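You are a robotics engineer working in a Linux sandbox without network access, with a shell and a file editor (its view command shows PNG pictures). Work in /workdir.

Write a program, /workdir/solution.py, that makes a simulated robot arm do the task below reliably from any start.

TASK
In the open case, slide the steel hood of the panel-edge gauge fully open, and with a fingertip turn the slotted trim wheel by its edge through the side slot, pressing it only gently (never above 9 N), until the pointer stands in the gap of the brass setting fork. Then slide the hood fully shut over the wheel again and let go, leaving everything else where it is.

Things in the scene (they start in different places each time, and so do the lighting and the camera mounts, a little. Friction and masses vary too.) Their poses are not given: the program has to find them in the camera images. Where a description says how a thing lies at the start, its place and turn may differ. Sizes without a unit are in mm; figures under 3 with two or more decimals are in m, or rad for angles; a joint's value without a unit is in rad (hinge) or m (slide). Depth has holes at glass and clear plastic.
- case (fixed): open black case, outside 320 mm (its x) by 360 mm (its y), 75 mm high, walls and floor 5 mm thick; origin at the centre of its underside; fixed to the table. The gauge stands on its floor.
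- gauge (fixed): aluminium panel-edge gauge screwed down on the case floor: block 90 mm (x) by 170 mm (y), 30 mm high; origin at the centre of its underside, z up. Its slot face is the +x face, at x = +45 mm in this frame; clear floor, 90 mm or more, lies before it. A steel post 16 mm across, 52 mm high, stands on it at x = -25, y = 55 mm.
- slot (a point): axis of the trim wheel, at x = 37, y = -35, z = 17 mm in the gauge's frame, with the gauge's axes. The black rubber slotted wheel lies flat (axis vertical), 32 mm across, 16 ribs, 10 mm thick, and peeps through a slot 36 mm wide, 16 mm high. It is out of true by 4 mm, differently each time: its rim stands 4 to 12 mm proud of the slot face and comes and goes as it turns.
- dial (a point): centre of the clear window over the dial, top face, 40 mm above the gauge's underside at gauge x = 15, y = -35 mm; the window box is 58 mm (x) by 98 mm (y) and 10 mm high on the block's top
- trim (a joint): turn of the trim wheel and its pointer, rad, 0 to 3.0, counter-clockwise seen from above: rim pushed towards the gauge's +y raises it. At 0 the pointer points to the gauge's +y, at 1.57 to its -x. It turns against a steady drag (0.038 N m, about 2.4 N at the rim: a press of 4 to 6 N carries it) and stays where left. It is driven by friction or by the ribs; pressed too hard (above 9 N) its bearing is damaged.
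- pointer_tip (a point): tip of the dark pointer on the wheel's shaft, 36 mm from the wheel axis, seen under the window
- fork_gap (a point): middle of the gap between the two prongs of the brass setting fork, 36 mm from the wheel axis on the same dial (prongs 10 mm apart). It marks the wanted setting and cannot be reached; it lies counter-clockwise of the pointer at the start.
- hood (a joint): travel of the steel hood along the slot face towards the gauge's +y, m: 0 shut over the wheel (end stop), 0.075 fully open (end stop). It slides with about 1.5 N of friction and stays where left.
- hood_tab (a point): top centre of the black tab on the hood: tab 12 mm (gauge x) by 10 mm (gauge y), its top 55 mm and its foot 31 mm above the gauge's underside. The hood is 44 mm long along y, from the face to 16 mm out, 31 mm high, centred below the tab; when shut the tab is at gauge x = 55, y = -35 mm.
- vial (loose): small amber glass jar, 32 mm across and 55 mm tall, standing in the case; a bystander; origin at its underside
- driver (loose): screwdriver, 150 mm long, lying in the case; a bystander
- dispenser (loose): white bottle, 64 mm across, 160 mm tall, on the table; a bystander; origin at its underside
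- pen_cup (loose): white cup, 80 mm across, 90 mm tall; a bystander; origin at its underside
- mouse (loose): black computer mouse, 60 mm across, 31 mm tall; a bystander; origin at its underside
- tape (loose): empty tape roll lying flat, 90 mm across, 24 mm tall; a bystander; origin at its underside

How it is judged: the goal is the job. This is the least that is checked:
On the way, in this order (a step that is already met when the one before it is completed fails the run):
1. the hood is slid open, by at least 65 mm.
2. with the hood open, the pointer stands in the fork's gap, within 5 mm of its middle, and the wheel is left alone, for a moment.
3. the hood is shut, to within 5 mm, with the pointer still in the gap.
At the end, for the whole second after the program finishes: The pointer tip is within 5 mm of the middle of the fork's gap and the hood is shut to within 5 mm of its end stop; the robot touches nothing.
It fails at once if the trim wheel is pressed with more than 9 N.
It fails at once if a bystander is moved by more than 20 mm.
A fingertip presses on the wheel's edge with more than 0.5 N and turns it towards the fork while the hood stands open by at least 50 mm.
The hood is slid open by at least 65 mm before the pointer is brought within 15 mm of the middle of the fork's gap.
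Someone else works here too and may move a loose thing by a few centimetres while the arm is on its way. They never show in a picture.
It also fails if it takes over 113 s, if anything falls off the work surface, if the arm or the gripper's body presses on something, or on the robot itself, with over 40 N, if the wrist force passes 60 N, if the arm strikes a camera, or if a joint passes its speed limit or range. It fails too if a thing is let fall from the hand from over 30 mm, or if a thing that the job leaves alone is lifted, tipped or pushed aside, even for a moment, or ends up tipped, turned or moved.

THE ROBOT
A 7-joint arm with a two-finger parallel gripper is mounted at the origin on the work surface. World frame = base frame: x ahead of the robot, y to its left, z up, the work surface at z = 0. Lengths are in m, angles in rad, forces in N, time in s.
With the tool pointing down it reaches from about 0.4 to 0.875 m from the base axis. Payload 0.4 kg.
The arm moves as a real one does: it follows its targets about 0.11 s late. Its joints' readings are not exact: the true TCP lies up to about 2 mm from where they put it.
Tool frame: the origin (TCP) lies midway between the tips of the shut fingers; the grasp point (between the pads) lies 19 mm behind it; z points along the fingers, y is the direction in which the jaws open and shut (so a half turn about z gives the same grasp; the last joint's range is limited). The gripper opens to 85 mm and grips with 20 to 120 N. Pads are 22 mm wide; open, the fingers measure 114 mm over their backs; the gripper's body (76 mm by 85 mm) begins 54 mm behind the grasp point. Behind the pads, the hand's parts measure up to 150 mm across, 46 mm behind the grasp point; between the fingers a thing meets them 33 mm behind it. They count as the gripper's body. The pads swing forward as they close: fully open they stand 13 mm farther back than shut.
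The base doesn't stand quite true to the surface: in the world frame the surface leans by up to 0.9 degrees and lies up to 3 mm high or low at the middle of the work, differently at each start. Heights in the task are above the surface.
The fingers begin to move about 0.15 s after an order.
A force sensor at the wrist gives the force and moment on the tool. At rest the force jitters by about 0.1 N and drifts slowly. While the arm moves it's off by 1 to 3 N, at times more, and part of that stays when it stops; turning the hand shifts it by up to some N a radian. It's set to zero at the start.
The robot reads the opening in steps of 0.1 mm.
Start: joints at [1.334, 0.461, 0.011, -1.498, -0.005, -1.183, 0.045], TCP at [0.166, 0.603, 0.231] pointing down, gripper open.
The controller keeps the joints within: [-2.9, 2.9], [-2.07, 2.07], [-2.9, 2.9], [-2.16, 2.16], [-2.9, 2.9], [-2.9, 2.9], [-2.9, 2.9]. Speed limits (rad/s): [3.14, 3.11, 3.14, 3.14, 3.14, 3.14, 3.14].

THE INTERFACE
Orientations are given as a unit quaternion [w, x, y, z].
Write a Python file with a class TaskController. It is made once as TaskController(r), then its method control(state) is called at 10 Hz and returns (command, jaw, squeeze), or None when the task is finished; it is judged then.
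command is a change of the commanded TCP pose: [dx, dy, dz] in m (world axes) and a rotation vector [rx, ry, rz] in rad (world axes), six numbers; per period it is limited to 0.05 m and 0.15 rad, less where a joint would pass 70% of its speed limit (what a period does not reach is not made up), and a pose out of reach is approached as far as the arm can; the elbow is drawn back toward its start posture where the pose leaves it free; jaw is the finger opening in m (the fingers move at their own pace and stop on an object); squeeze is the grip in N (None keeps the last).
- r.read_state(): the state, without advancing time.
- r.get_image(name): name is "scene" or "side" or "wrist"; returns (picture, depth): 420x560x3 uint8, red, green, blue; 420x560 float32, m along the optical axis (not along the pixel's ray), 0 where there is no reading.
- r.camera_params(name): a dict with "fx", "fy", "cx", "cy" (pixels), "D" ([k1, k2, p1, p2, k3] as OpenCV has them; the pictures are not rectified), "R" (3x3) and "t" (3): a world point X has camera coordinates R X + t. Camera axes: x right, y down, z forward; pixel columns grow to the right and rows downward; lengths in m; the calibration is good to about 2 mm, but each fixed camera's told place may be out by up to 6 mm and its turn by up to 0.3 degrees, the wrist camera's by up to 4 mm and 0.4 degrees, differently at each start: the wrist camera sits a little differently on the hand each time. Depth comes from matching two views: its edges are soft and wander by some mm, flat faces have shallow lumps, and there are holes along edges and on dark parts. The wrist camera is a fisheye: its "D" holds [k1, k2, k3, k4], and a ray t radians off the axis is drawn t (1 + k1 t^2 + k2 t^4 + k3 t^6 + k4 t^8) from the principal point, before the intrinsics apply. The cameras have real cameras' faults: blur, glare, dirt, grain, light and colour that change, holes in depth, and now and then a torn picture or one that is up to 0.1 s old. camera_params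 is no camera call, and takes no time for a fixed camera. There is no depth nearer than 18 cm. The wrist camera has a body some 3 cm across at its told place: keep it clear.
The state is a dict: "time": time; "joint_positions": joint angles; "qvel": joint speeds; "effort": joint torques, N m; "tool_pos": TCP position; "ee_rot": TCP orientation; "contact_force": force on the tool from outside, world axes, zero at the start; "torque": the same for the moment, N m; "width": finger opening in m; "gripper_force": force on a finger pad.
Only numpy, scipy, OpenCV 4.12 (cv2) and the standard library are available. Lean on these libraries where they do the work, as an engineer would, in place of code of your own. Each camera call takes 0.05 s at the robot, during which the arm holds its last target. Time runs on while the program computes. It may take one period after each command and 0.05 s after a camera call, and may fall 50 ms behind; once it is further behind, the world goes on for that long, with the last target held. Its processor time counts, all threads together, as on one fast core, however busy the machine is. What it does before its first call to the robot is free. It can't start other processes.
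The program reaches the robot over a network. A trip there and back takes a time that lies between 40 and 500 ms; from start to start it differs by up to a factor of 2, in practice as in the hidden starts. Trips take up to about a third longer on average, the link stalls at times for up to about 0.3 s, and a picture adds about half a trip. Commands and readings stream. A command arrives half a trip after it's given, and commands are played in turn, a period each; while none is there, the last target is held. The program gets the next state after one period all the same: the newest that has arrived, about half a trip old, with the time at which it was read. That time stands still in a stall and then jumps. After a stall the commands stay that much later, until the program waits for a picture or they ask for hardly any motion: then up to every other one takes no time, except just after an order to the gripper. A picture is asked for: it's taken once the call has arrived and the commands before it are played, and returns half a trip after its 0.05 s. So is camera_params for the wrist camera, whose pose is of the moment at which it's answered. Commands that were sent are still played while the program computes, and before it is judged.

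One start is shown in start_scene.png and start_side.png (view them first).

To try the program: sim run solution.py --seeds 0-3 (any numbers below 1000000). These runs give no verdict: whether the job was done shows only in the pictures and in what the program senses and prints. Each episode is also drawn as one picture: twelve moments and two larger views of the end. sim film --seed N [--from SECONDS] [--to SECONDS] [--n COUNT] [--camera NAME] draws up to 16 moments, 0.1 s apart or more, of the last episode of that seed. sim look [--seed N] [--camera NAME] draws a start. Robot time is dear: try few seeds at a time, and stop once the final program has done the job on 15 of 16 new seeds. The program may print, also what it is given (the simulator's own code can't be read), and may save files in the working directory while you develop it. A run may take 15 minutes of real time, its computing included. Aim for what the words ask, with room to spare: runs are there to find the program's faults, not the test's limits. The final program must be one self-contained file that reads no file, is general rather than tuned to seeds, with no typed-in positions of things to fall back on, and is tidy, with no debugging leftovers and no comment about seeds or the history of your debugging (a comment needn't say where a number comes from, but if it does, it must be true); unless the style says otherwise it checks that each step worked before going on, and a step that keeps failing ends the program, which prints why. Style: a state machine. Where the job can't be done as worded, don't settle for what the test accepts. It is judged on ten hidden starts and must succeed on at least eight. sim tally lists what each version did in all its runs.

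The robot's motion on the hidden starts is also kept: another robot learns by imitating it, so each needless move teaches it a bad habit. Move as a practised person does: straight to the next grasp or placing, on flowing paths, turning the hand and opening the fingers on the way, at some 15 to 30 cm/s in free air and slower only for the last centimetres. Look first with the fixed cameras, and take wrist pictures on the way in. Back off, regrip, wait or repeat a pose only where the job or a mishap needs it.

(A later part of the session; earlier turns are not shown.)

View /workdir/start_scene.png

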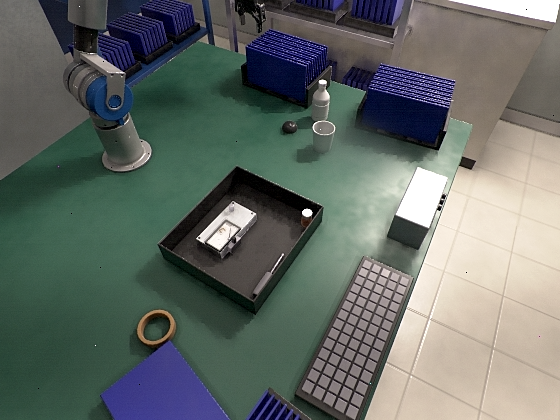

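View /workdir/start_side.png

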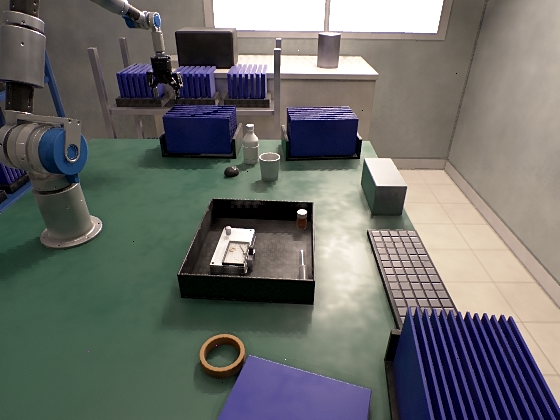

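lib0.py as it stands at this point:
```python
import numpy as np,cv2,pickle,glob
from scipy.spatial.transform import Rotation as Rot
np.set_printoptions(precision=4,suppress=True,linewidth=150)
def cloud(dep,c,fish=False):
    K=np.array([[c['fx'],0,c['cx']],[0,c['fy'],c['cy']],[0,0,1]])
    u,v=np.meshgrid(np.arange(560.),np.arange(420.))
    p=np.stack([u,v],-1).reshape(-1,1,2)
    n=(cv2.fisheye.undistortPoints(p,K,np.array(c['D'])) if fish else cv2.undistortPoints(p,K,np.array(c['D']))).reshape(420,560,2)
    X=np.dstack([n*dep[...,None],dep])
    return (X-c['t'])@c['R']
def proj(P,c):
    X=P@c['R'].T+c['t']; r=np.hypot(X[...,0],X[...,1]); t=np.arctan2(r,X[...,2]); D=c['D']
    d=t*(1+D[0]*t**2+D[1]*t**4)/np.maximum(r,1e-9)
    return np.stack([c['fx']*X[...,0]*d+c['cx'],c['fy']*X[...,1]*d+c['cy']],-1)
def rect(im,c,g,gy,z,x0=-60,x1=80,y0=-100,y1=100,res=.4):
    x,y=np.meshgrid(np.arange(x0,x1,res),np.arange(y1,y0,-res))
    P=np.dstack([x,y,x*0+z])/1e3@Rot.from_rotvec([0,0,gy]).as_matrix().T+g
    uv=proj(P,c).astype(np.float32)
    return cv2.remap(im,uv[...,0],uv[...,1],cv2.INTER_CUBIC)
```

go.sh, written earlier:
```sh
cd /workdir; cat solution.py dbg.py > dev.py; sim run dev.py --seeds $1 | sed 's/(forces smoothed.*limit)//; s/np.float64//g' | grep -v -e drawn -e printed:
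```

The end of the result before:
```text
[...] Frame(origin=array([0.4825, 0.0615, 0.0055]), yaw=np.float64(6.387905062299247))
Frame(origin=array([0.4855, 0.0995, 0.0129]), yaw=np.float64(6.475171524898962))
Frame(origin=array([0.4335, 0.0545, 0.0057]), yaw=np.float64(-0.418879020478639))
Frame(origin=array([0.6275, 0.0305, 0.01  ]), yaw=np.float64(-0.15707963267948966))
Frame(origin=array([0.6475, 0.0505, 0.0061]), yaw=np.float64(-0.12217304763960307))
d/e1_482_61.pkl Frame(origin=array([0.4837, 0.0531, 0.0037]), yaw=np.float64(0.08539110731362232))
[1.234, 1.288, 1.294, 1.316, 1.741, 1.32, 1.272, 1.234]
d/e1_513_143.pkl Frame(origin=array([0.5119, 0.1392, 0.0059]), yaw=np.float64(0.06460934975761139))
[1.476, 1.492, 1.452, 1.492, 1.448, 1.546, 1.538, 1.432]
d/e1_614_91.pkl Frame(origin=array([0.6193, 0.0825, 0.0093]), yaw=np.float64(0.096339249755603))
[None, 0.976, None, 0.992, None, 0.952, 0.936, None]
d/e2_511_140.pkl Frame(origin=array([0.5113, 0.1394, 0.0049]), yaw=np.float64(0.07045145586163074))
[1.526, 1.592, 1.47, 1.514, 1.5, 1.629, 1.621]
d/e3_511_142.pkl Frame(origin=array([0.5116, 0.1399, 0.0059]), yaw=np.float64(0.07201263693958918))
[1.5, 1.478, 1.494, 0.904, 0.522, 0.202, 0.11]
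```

```bash
cd /workdir; bash go.sh 0-3
```

```text
seed 0: ran (33.73 s, 0.53 s of it while the program computed)
  peaks : {'wrist_N': 10.33, 'joint_speed': 0.26}
    Done: hood shut, pointer 0.3 mm from the fork's middle.
    /workdir/d/r_614_92.pkl yaw 6 frame-seen [0.  1.4 1.6] coarse-seen [-5.1 10.   3.1]
    locate@0.0 fly_in@1.2 survey@4.5 open_hood@4.7 reach_wheel@8.8 check_dial@9.8 touch_wheel@9.9 roll_wheel@15.0 release_wheel@25.4 check_dial@26.3 shut_hood@26.4 let_go@31.2 -@32.2
    10.5s y=-46.7 left=0.932; 23.8s y=-35.0 left=0.276; 25.9s y=-30.9 left=0.018; 27.1s y=-29.9 left=-0.008
    maxN 5.5 max|F| 6.0 jaw 74.5..78.2 stops [((24.1), 6.9), ((-19.7), 9.8)]
seed 1: ran (35.61 s, 0.45 s of it while the program computed)
  peaks : {'wrist_N': 9.77, 'joint_speed': 0.27}
    Done: hood shut, pointer 0.4 mm from the fork's middle.
    /workdir/d/r_514_144.pkl yaw 4 frame-seen [ 0.   0.9 -0.6] coarse-seen [ 1.   3.4 -1.1]
    locate@0.0 fly_in@1.1 survey@4.1 open_hood@4.3 reach_wheel@8.2 check_dial@9.2 touch_wheel@9.4 roll_wheel@12.9 release_wheel@28.1 check_dial@28.9 shut_hood@29.1 let_go@33.1 -@34.1
    9.9s y=-47.9 left=1.466; 23.6s y=-29.1 left=0.498; 26.7s y=-21.1 left=0.084; 28.7s y=-19.8 left=0.004; 29.6s y=-19.5 left=-0.012
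    maxN 5.4 max|F| 5.7 jaw 69.9..78.0 stops [((24.1), 6.6), ((-19.5), 8.2)]
seed 2: ran (60.11 s, 0.46 s of it while the program computed)
  peaks : {'wrist_N': 10.93, 'joint_speed': 0.27}
    Done: hood shut, pointer 0.6 mm from the fork's middle.
    /workdir/d/r_483_62.pkl yaw 5 frame-seen [0.  3.7 1.7] coarse-seen [-2.5  9.2  3.3]
    locate@0.0 fly_in@1.2 survey@4.4 open_hood@4.6 reach_wheel@9.2 check_dial@10.2 touch_wheel@10.4 roll_wheel@15.7 release_wheel@37.9 check_dial@39.0 touch_wheel@39.2 roll_wheel@43.2 release_wheel@52.0 check_dial@52.9 shut_hood@53.1 let_go@57.6 -@58.6
    11.0s y=-47.4 left=1.182; 38.7s y=-45.2 left=1.180; 39.8s y=-41.0 left=1.162; 50.2s y=-32.7 left=0.324; 52.6s y=-27.9 left=0.018; 53.8s y=-26.4 left=0.016
    maxN 6.0 max|F| 6.3 jaw 74.5..81.5 stops [((24.1), 8.1), ((-19.7), 9.8)]
seed 3: ran (37.41 s, 0.52 s of it while the program computed)
  peaks : {'wrist_N': 9.35, 'joint_speed': 0.26}
    Done: hood shut, pointer 1.3 mm from the fork's middle.
    /workdir/d/r_558_-158.pkl yaw 6 frame-seen [-0.   1.3 -0.8] coarse-seen [-1.8  7.1 -1.6]
    locate@0.0 fly_in@1.1 survey@5.0 open_hood@5.2 reach_wheel@9.1 check_dial@10.1 touch_wheel@10.3 roll_wheel@14.8 release_wheel@30.1 check_dial@30.8 shut_hood@31.0 let_go@34.9 -@35.9
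    10.8s y=-46.7 left=1.374; 23.6s y=-30.1 left=0.588; 27.2s y=-20.4 left=0.080; 29.1s y=-19.6 left=0.080; 30.6s y=-18.3 left=-0.026; 31.4s y=-18.9 left=-0.036
    maxN 5.8 max|F| 6.8 jaw 68.4..79.2 stops [((24.1), 7.3), ((-19.7), 8.9)]
4 run
```

```bash
cd /workdir; cat > v12.py <<'E'
from lib0 import *
import sys
# time plots: lead in y (blue), y/10 (black), N (red), x lead (green), jaw (magenta)
rows=[]
for f in sys.argv[1:]:
    L=pickle.load(open(f,'rb'))['log']; L=[l for l in L if l['tag'] in('check_dial','touch_wheel','roll_wheel','release_wheel')]
    im=np.full((330,1600,3),255,np.uint8); t=np.array([l['t'] for l in L]); t0=t[0]; sc=min(70,1590/(t[-1]-t0))
    for v in range(-4,10,2): cv2.line(im,(0,int(230-v*24)),(1600,int(230-v*24)),(215,)*3 if v else (0,0,0)); cv2.putText(im,str(v),(0,int(230-v*24)),0,.4,(0,0,0))
    for k in range(int(t0),int(t[-1])+1): cv2.putText(im,str(k),(int((k-t0)*sc),325),0,.35,(0,0,0))
    for fn,c in [(lambda l:l['cmd'][1]-l['act'][1],(255,0,0)),(lambda l:(l['act'][1]+47)/4,(0,0,0)),(lambda l:l['N'],(0,0,255)),(lambda l:(l['act'][0]-55)/2,(0,160,0)),(lambda l:(l['w']*1e3-76)/2,(255,0,255)),(lambda l:(l['F']-l['F0'])[1],(0,170,255)),(lambda l:l['act'][2]-16,(200,200,0))]:
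        cv2.polylines(im,[np.c_[(t-t0)*sc,230-24*np.array([fn(l) for l in L])].astype(np.int32)],False,c,1,cv2.LINE_AA)
    cv2.putText(im,f,(30,15),0,.5,(0,0,0)); rows.append(im)
cv2.imwrite('m.png',np.vstack(rows))
E
python3 v12.py d/r_*
```

View /workdir/m.png

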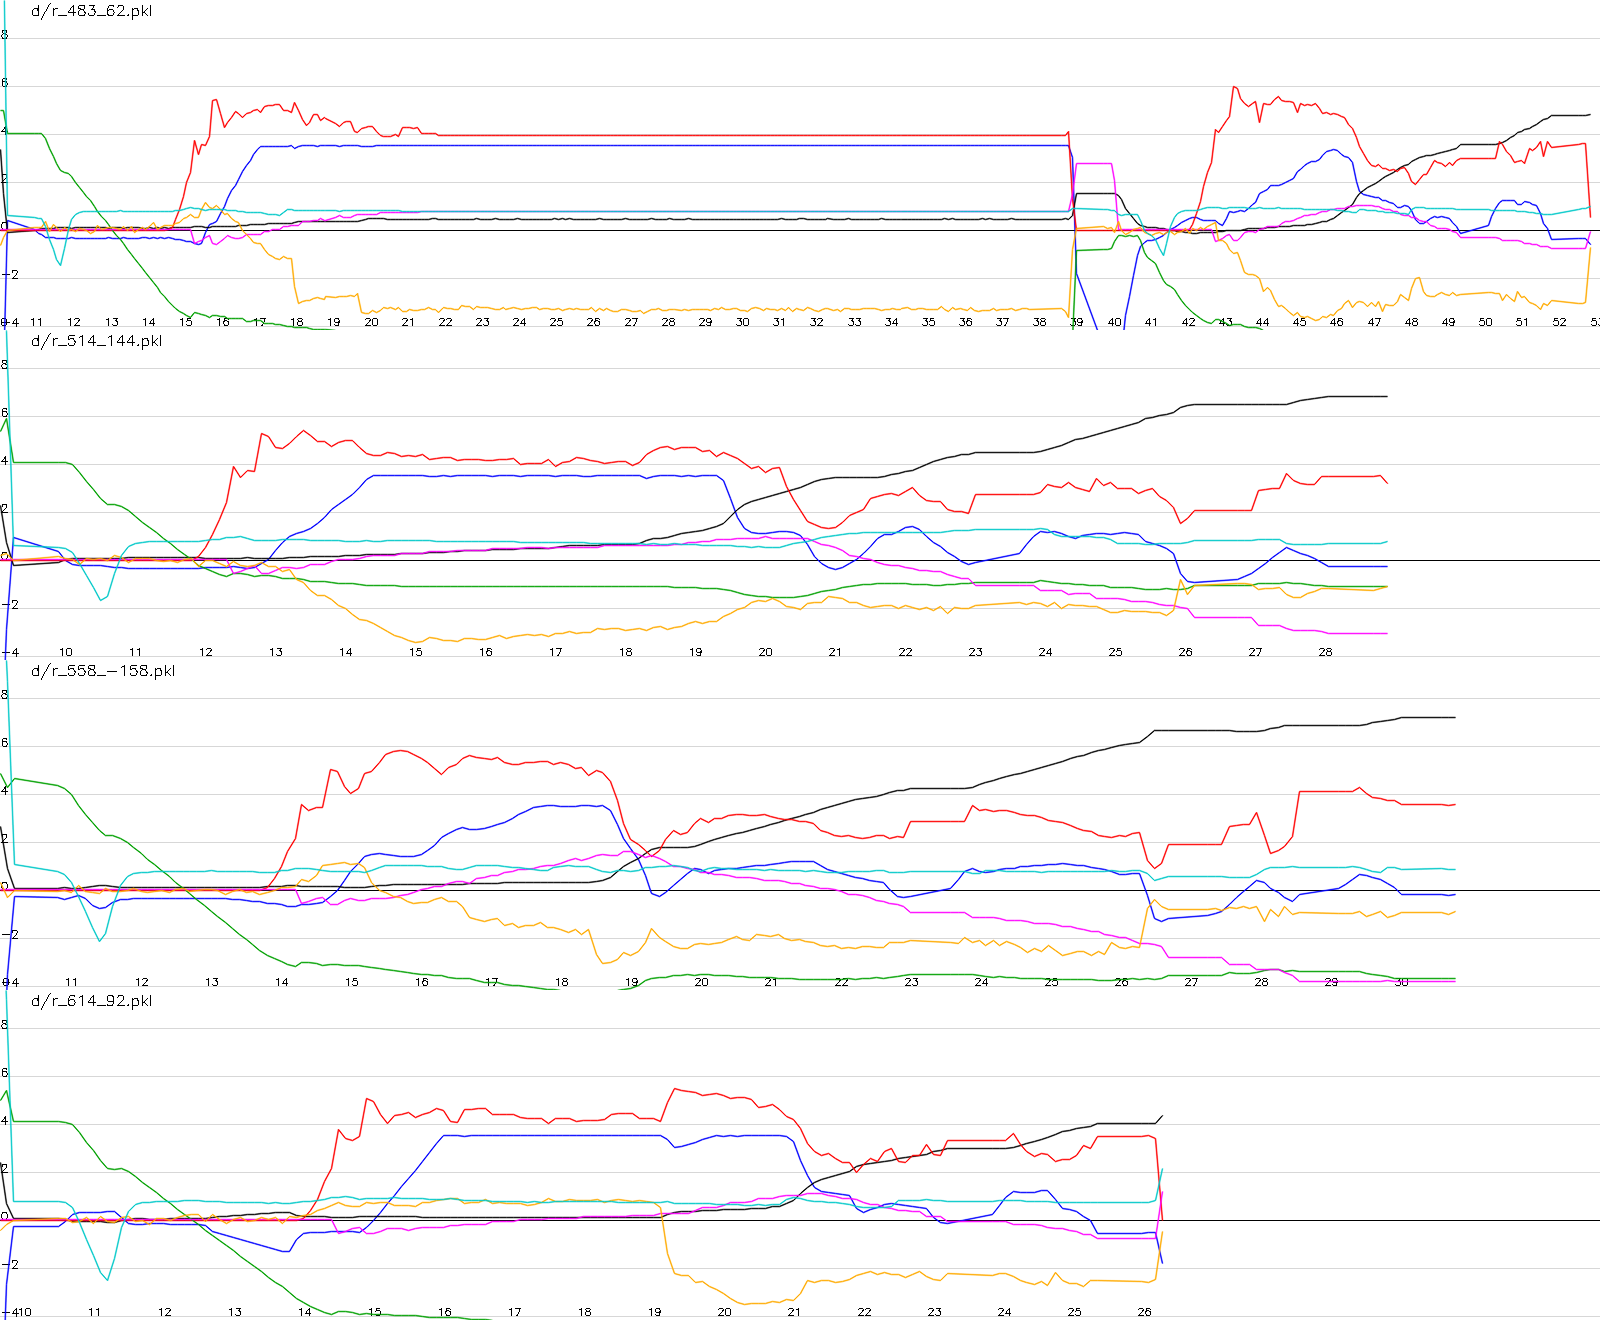

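```bash
cd /workdir; python3 - <<'E'
from lib0 import *
o=pickle.load(open(glob.glob('d/e3*')[0],'rb')); R=Rot.from_rotvec([0,0,-o['gy']])
for l in o['log'][60:200:2]:
    print(l['tag'][:3],'%.2f'%l['time'],'%.2f'%(R.apply(l['cp']-l['tool_pos'])*1e3)[1],'%.2f'%l['tip'][1],(l['joint_positions'][[0,2,4]]*1e3).round(1),l['effort'].round(2))
L=pickle.load(open('d/r_483_62.pkl','rb'))['log']
for l in L[90:330:8]: print('%.1f'%l['t'],(l['cmd']-l['act']).round(1),l['F'].round(1),(l['q']*1e3).round(1))
E
```

```text
ope 7.58 1.42 -58.18 [167.1  15.9  32.3] [-8.53 -7.12  0.31  3.89  0.55 -0.09  0.15]
ope 7.78 13.47 -61.68 [157.   15.9  45.6] [ -4.8  -29.86   1.22   6.55   0.41  -0.43   0.14]
ope 7.97 24.88 -59.57 [156.   20.9  46.6] [  5.36 -24.57   1.65   6.75   0.47  -0.31   0.15]
ope 8.18 31.02 -50.33 [163.4  29.9  48.5] [  8.11 -24.03   1.92  10.09   0.52  -0.74   0.14]
ope 8.38 31.07 -35.40 [179.6  39.6  51.5] [  8.11 -20.72   2.74  11.98   0.94  -1.22   0.07]
ope 8.57 26.51 -18.64 [196.8  50.6  56.2] [  7.56 -21.83   2.66  12.16   0.89  -0.74   0.1 ]
ope 8.78 18.52 -3.52 [212.1  60.5  60.2] [  7.24 -21.82   2.64  12.08   0.87  -0.76   0.09]
ope 8.97 8.11 8.49 [223.9  68.8  63.2] [  6.76 -21.98   2.54  11.98   0.83  -0.77   0.1 ]
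ope 9.18 2.40 15.40 [230.   74.5  64.2] [  6.19 -22.15   2.38  11.84   0.8   -0.8    0.11]
ope 9.38 1.79 17.17 [230.5  77.4  64.2] [  6.4  -22.14   2.74  11.85   0.4   -0.83   0.09]
ope 9.57 1.50 18.66 [230.5  80.1  64.2] [  6.26 -22.22   2.71  11.74  -0.31  -0.87   0.1 ]
ope 9.78 1.67 19.69 [230.5  82.6  63. ] [  6.47 -22.23   2.74  11.75  -0.61  -0.85   0.09]
ope 9.97 1.97 20.59 [230.5  85.   61.7] [  7.13 -22.1    2.75  11.85  -0.64  -0.83   0.1 ]
ope 10.18 2.21 21.55 [230.5  87.2  60.9] [  8.42 -21.8    2.73  12.06  -0.65  -0.78   0.1 ]
ope 10.38 1.99 22.99 [231.4  89.1  60.3] [  7.15 -21.3    2.71  12.08  -0.61  -0.81   0.1 ]
ope 10.57 1.98 24.20 [231.9  91.   59.9] [  7.28 -20.54   2.77  12.05  -0.62  -0.91   0.09]
ope 10.78 2.40 24.97 [232.3  92.4  59. ] [  7.8  -21.48   3.37  11.59  -0.38  -0.65   0.06]
 10.97 -4.46 24.00 [232.5  93.1  58. ] [  9.2  -21.04   4.77  11.86   0.2   -0.44  -0.02]
 11.17 -36.85 24.06 [232.7  93.7  56.8] [ 10.2  -21.04   5.78  12.06   0.62  -0.3   -0.07]
 11.38 -45.29 23.11 [229.2  94.9  55.9] [-16.47 -18.89   0.2   11.35  -1.34  -0.44  -0.16]
 11.57 -31.55 -3.06 [191.   91.5  40.1] [ -2.94 -23.15  -3.82  10.65  -0.81  -1.33  -0.14]
 11.77 -21.72 -21.27 [169.7  83.5  32.8] [ -7.15 -19.3   -3.85   7.54  -0.98  -0.06  -0.15]
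 11.97 -10.20 -32.75 [156.1  79.2  25.9] [ -6.99 -21.67  -3.98   5.09  -0.97  -0.28  -0.14]
tou 12.17 -0.63 -42.43 [144.9  75.6  21.2] [ -4.69 -25.54  -3.46   5.37  -0.91  -0.34  -0.14]
tou 12.90 0.43 -43.48 [143.7  75.7  19.9] [ -6.73 -32.28   1.     4.91  -0.97  -0.3    0.03]
tou 13.10 0.71 -43.77 [143.2  75.8  19.9] [ -6.62 -37.89   2.18   4.88  -1.05  -0.3    0.1 ]
tou 13.30 -0.01 -43.00 [143.2  77.6  19.5] [ -6.98 -46.1    1.8    4.87  -0.98  -0.3    0.13]
tou 13.50 -0.32 -42.69 [143.2  78.3  19.5] [ -7.42 -47.74   1.84   4.88  -1.03  -0.31   0.14]
tou 13.70 -0.49 -42.51 [143.2  78.8  19.3] [ -8.05 -46.91   1.84   4.84  -0.95  -0.3    0.14]
tou 13.89 -0.16 -42.86 [142.5  79.1  19.1] [ -6.68 -47.16   1.9    4.85  -0.94  -0.29   0.14]
tou 14.10 -0.23 -42.80 [142.4  79.5  19.1] [ -6.57 -47.15   1.87   4.84  -0.9   -0.31   0.15]
tou 14.30 -0.25 -42.77 [142.5  79.7  19.1] [ -6.27 -47.1    1.87   4.78  -0.85  -0.34   0.15]
pre 14.49 -0.30 -42.72 [142.5  79.8  19.1] [ -6.01 -46.87   1.81   4.33  -0.8   -0.54   0.14]
pre 14.70 -0.35 -42.67 [142.4  80.   19.1] [ -5.83 -46.25   1.77   3.74  -0.7   -0.93   0.14]
pre 14.90 -0.48 -42.54 [142.4  80.2  19.1] [ -6.22 -45.7    1.94   2.94  -0.73  -1.87   0.12]
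pre 15.10 -0.52 -42.50 [142.4  80.5  18.8] [ -6.89 -45.27   2.02   2.68  -0.69  -2.45   0.11]
pre 15.30 -0.54 -42.46 [142.4  80.8  18.2] [ -7.45 -45.21   2.1    2.38  -0.52  -2.62   0.1 ]
pre 15.50 -0.47 -42.54 [141.9  81.2  18.2] [ -6.46 -45.31   1.9    2.3   -0.59  -2.63   0.12]
rol 15.70 0.11 -42.52 [141.7  81.5  18.1] [ -6.48 -45.23   1.92   1.91  -0.62  -2.77   0.13]
rol 15.90 0.69 -42.51 [141.5  81.7  18.1] [ -6.17 -45.26   2.01   1.9   -0.65  -2.78   0.1 ]
rol 16.09 1.18 -42.43 [141.5  81.9  18.1] [ -4.98 -45.19   2.2    2.04  -0.62  -2.7    0.08]
rol 16.30 1.68 -42.36 [141.5  82.2  18.1] [ -3.75 -45.09   2.43   2.17  -0.58  -2.69   0.08]
rol 16.49 2.20 -42.31 [141.5  82.5  17.8] [ -2.6  -45.     2.52   2.32  -0.41  -2.67   0.07]
rol 16.70 2.67 -42.20 [141.5  82.8  17.8] [ -0.66 -44.78   2.76   2.42  -0.27  -2.65   0.06]
rol 17.43 3.06 -42.04 [141.5  83.2  17.8] [  1.34 -44.59   3.04   2.68  -0.17  -2.59   0.04]
rol 17.62 3.65 -42.04 [141.5  83.2  17.8] [  1.91 -44.55   3.15   2.74  -0.16  -2.57   0.06]
rol 17.82 4.08 -41.88 [141.5  83.6  17.8] [  5.08 -44.21   3.12   2.95   0.03  -2.53   0.04]
rol 18.02 4.31 -41.52 [141.5  84.2  17.8] [  6.69 -44.04   3.08   3.13   0.13  -2.55   0.04]
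rol 18.23 4.73 -41.36 [141.5  84.6  17.8] [  9.34 -43.74   3.15   3.36   0.3   -2.52   0.05]
rol 18.43 4.32 -40.32 [142.8  85.1  17.8] [  7.98 -43.51   3.02   3.59   0.43  -2.57   0.05]
rol 18.62 4.37 -39.75 [143.5  85.4  17.8] [  8.06 -43.37   3.05   3.76   0.5   -2.55   0.06]
rol 18.82 4.05 -38.81 [144.8  85.8  17.8] [  7.85 -42.84   3.06   4.19   0.8   -2.57   0.06]
rol 19.02 3.81 -37.94 [146.   86.2  17.8] [  8.53 -42.43   3.06   4.55   1.02  -2.52   0.06]
rol 19.23 2.65 -36.12 [148.3  86.7  18.7] [  8.07 -40.99   3.05   5.65   1.32  -2.49   0.07]
rol 19.42 1.46 -34.28 [150.3  87.3  20.2] [  7.78 -39.22   2.9    7.05   1.25  -2.41   0.07]
rol 19.62 1.04 -33.24 [151.6  87.6  20.8] [  7.81 -37.18   2.91   8.54   1.23  -2.36   0.08]
rol 19.82 0.96 -32.57 [152.3  87.8  21.3] [  7.86 -35.07   2.96   9.34   1.17  -2.05   0.07]
rol 20.54 0.32 -31.33 [153.5  88.4  21.9] [  6.89 -27.21   2.59  10.15   0.89  -0.97   0.11]
rol 20.74 0.88 -31.30 [153.6  88.4  21.9] [  8.1  -24.81   2.72  10.13   0.89  -0.67   0.11]
rol 20.95 1.06 -30.89 [154.3  88.4  21.8] [  7.61 -22.19   3.09   9.85   0.96  -0.65   0.09]
rol 21.15 1.10 -30.32 [155.   88.7  21.8] [  7.91 -19.92   3.03   9.65   1.15  -0.7    0.08]
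rol 21.34 0.95 -29.57 [155.7  89.2  22. ] [  7.94 -20.72   3.14   8.86   1.23  -0.89   0.08]
rol 21.55 0.97 -28.99 [156.5  89.2  22.6] [  7.85 -20.32   3.5    8.58   1.25  -1.05   0.08]
rol 21.74 0.78 -28.18 [157.2  89.9  22.6] [  7.88 -19.66   3.03   8.06   1.41  -1.24   0.09]
rol 21.94 0.75 -27.57 [157.9  90.   23.2] [  7.93 -18.89   3.13   7.9    1.29  -1.46   0.09]
rol 22.15 0.80 -27.01 [158.6  90.3  23.2] [  7.9  -18.34   3.06   7.89   1.39  -1.76   0.1 ]
rol 22.35 0.78 -26.39 [159.3  90.5  23.7] [  7.91 -19.53   3.15   7.71   1.35  -1.96   0.1 ]
rol 22.55 0.79 -25.80 [160.1  90.7  23.9] [  7.87 -19.52   3.08   7.68   1.35  -2.08   0.1 ]
rol 22.75 0.78 -25.19 [160.8  91.   24.2] [  7.85 -19.43   3.05   7.91   1.32  -2.07   0.1 ]
rol 23.48 0.16 -23.97 [162.3  91.5  24.8] [  7.57 -18.41   2.91   8.4    1.22  -1.84   0.11]
11.4 [-2.  -0.3 -0.1] [ 0.3  0.4 -0.1] [   62.1   787.9    16.5 -1567.2   -13.3 -1276.3 -1568.3]
12.2 [-2.  -0.3 -0.7] [ 0.5 -0.1 -0.2] [   59.    780.5    21.  -1580.    -16.1 -1270.2 -1565.9]
13.0 [-2.  -0.3 -0.8] [ 0.3  0.1 -0.3] [   57.    775.     23.7 -1590.5   -17.8 -1265.  -1564.4]
13.8 [-2.  -0.3 -0.8] [ 0.3 -0.1 -0.4] [   55.9   770.     25.2 -1600.6   -18.7 -1259.9 -1563.6]
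14.6 [-2.  -0.3 -0.8] [ 0.3  0.2 -0.2] [   55.3   765.2    25.8 -1610.4   -19.1 -1254.9 -1563.3]
15.4 [-1.4 -0.6 -0.9] [ 4.5  0.6 -0.3] [   55.3   761.2    26.2 -1617.1   -19.1 -1248.9 -1563.1]
16.2 [-1.1  1.  -0.8] [5.2 0.7 0.1] [   54.5   761.2    27.3 -1617.5   -19.7 -1249.5 -1562. ]
17.0 [-0.7  3.1 -0.7] [ 5.5 -0.5  0.2] [   54.5   761.2    28.1 -1618.    -19.7 -1250.  -1558.5]
17.8 [-0.3  3.5 -0.7] [ 5.1 -1.1 -0.1] [   54.5   761.     28.7 -1618.7   -19.7 -1250.3 -1555.7]
18.6 [-0.   3.5 -0.8] [ 5.  -2.8 -0.3] [   55.2   760.6    28.6 -1619.3   -19.8 -1250.6 -1554.6]
19.4 [ 0.1  3.5 -0.8] [ 4.7 -2.7 -0.3] [   55.3   760.6    28.6 -1619.4   -19.8 -1250.7 -1554.6]
20.2 [ 0.1  3.5 -0.8] [ 4.6 -3.3 -0.6] [   56.2   760.6    28.6 -1619.4   -19.9 -1250.8 -1554.5]
21.0 [ 0.2  3.5 -0.8] [ 4.5 -3.4 -0.5] [   56.2   760.6    28.6 -1619.6   -19.9 -1250.8 -1553.8]
21.8 [ 0.2  3.5 -0.8] [ 4.3 -3.3 -0.5] [   56.2   760.6    28.6 -1619.6   -19.9 -1250.9 -1553.8]
22.6 [ 0.2  3.5 -0.8] [ 4.2 -3.1 -0.4] [   56.2   760.6    28.6 -1619.6   -19.8 -1250.9 -1553.8]
23.4 [ 0.2  3.5 -0.8] [ 4.2 -3.3 -0.5] [   56.2   760.6    28.6 -1619.6   -19.8 -1250.9 -1553.8]
24.2 [ 0.2  3.5 -0.8] [ 4.2 -3.3 -0.4] [   56.2   760.6    28.6 -1619.6   -19.9 -1250.9 -1553.8]
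25.0 [ 0.2  3.5 -0.8] [ 4.2 -3.3 -0.4] [   56.2   760.6    28.6 -1619.6   -19.9 -1250.9 -1553.8]
25.8 [ 0.2  3.5 -0.8] [ 4.2 -3.3 -0.5] [   56.1   760.6    28.6 -1619.6   -19.9 -1250.9 -1553.8]
26.6 [ 0.2  3.5 -0.8] [ 4.2 -3.3 -0.4] [   56.2   760.6    28.6 -1619.6   -19.8 -1250.9 -1553.8]
27.4 [ 0.2  3.5 -0.8] [ 4.1 -3.3 -0.4] [   56.2   760.6    28.6 -1619.6   -19.9 -1250.9 -1553.8]
28.2 [ 0.2  3.5 -0.8] [ 4.1 -3.3 -0.4] [   56.2   760.6    28.6 -1619.6   -19.9 -1250.9 -1553.8]
29.0 [ 0.2  3.5 -0.8] [ 4.1 -3.3 -0.5] [   56.2   760.7    28.6 -1619.6   -19.9 -1250.9 -1553.8]
29.8 [ 0.2  3.5 -0.8] [ 4.1 -3.3 -0.4] [   56.2   760.6    28.6 -1619.6   -19.9 -1250.9 -1553.8]
30.6 [ 0.2  3.5 -0.8] [ 3.9 -3.3 -0.5] [   56.2   760.6    28.5 -1619.6   -19.9 -1250.9 -1553.8]
31.4 [ 0.2  3.5 -0.8] [ 4.1 -3.2 -0.5] [   56.1   760.7    28.5 -1619.6   -19.9 -1250.9 -1553.8]
32.2 [ 0.2  3.5 -0.8] [ 4.2 -3.4 -0.4] [   56.2   760.7    28.6 -1619.6   -19.9 -1250.9 -1553.8]
33.0 [ 0.2  3.5 -0.8] [ 4.1 -3.2 -0.5] [   56.2   760.7    28.6 -1619.6   -19.8 -1250.9 -1553.8]
33.8 [ 0.2  3.5 -0.8] [ 4.  -3.3 -0.5] [   56.1   760.6    28.6 -1619.6   -19.8 -1250.9 -1553.8]
34.6 [ 0.2  3.5 -0.8] [ 4.1 -3.2 -0.4] [   56.2   760.6    28.6 -1619.6   -19.8 -1250.9 -1553.8]
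```

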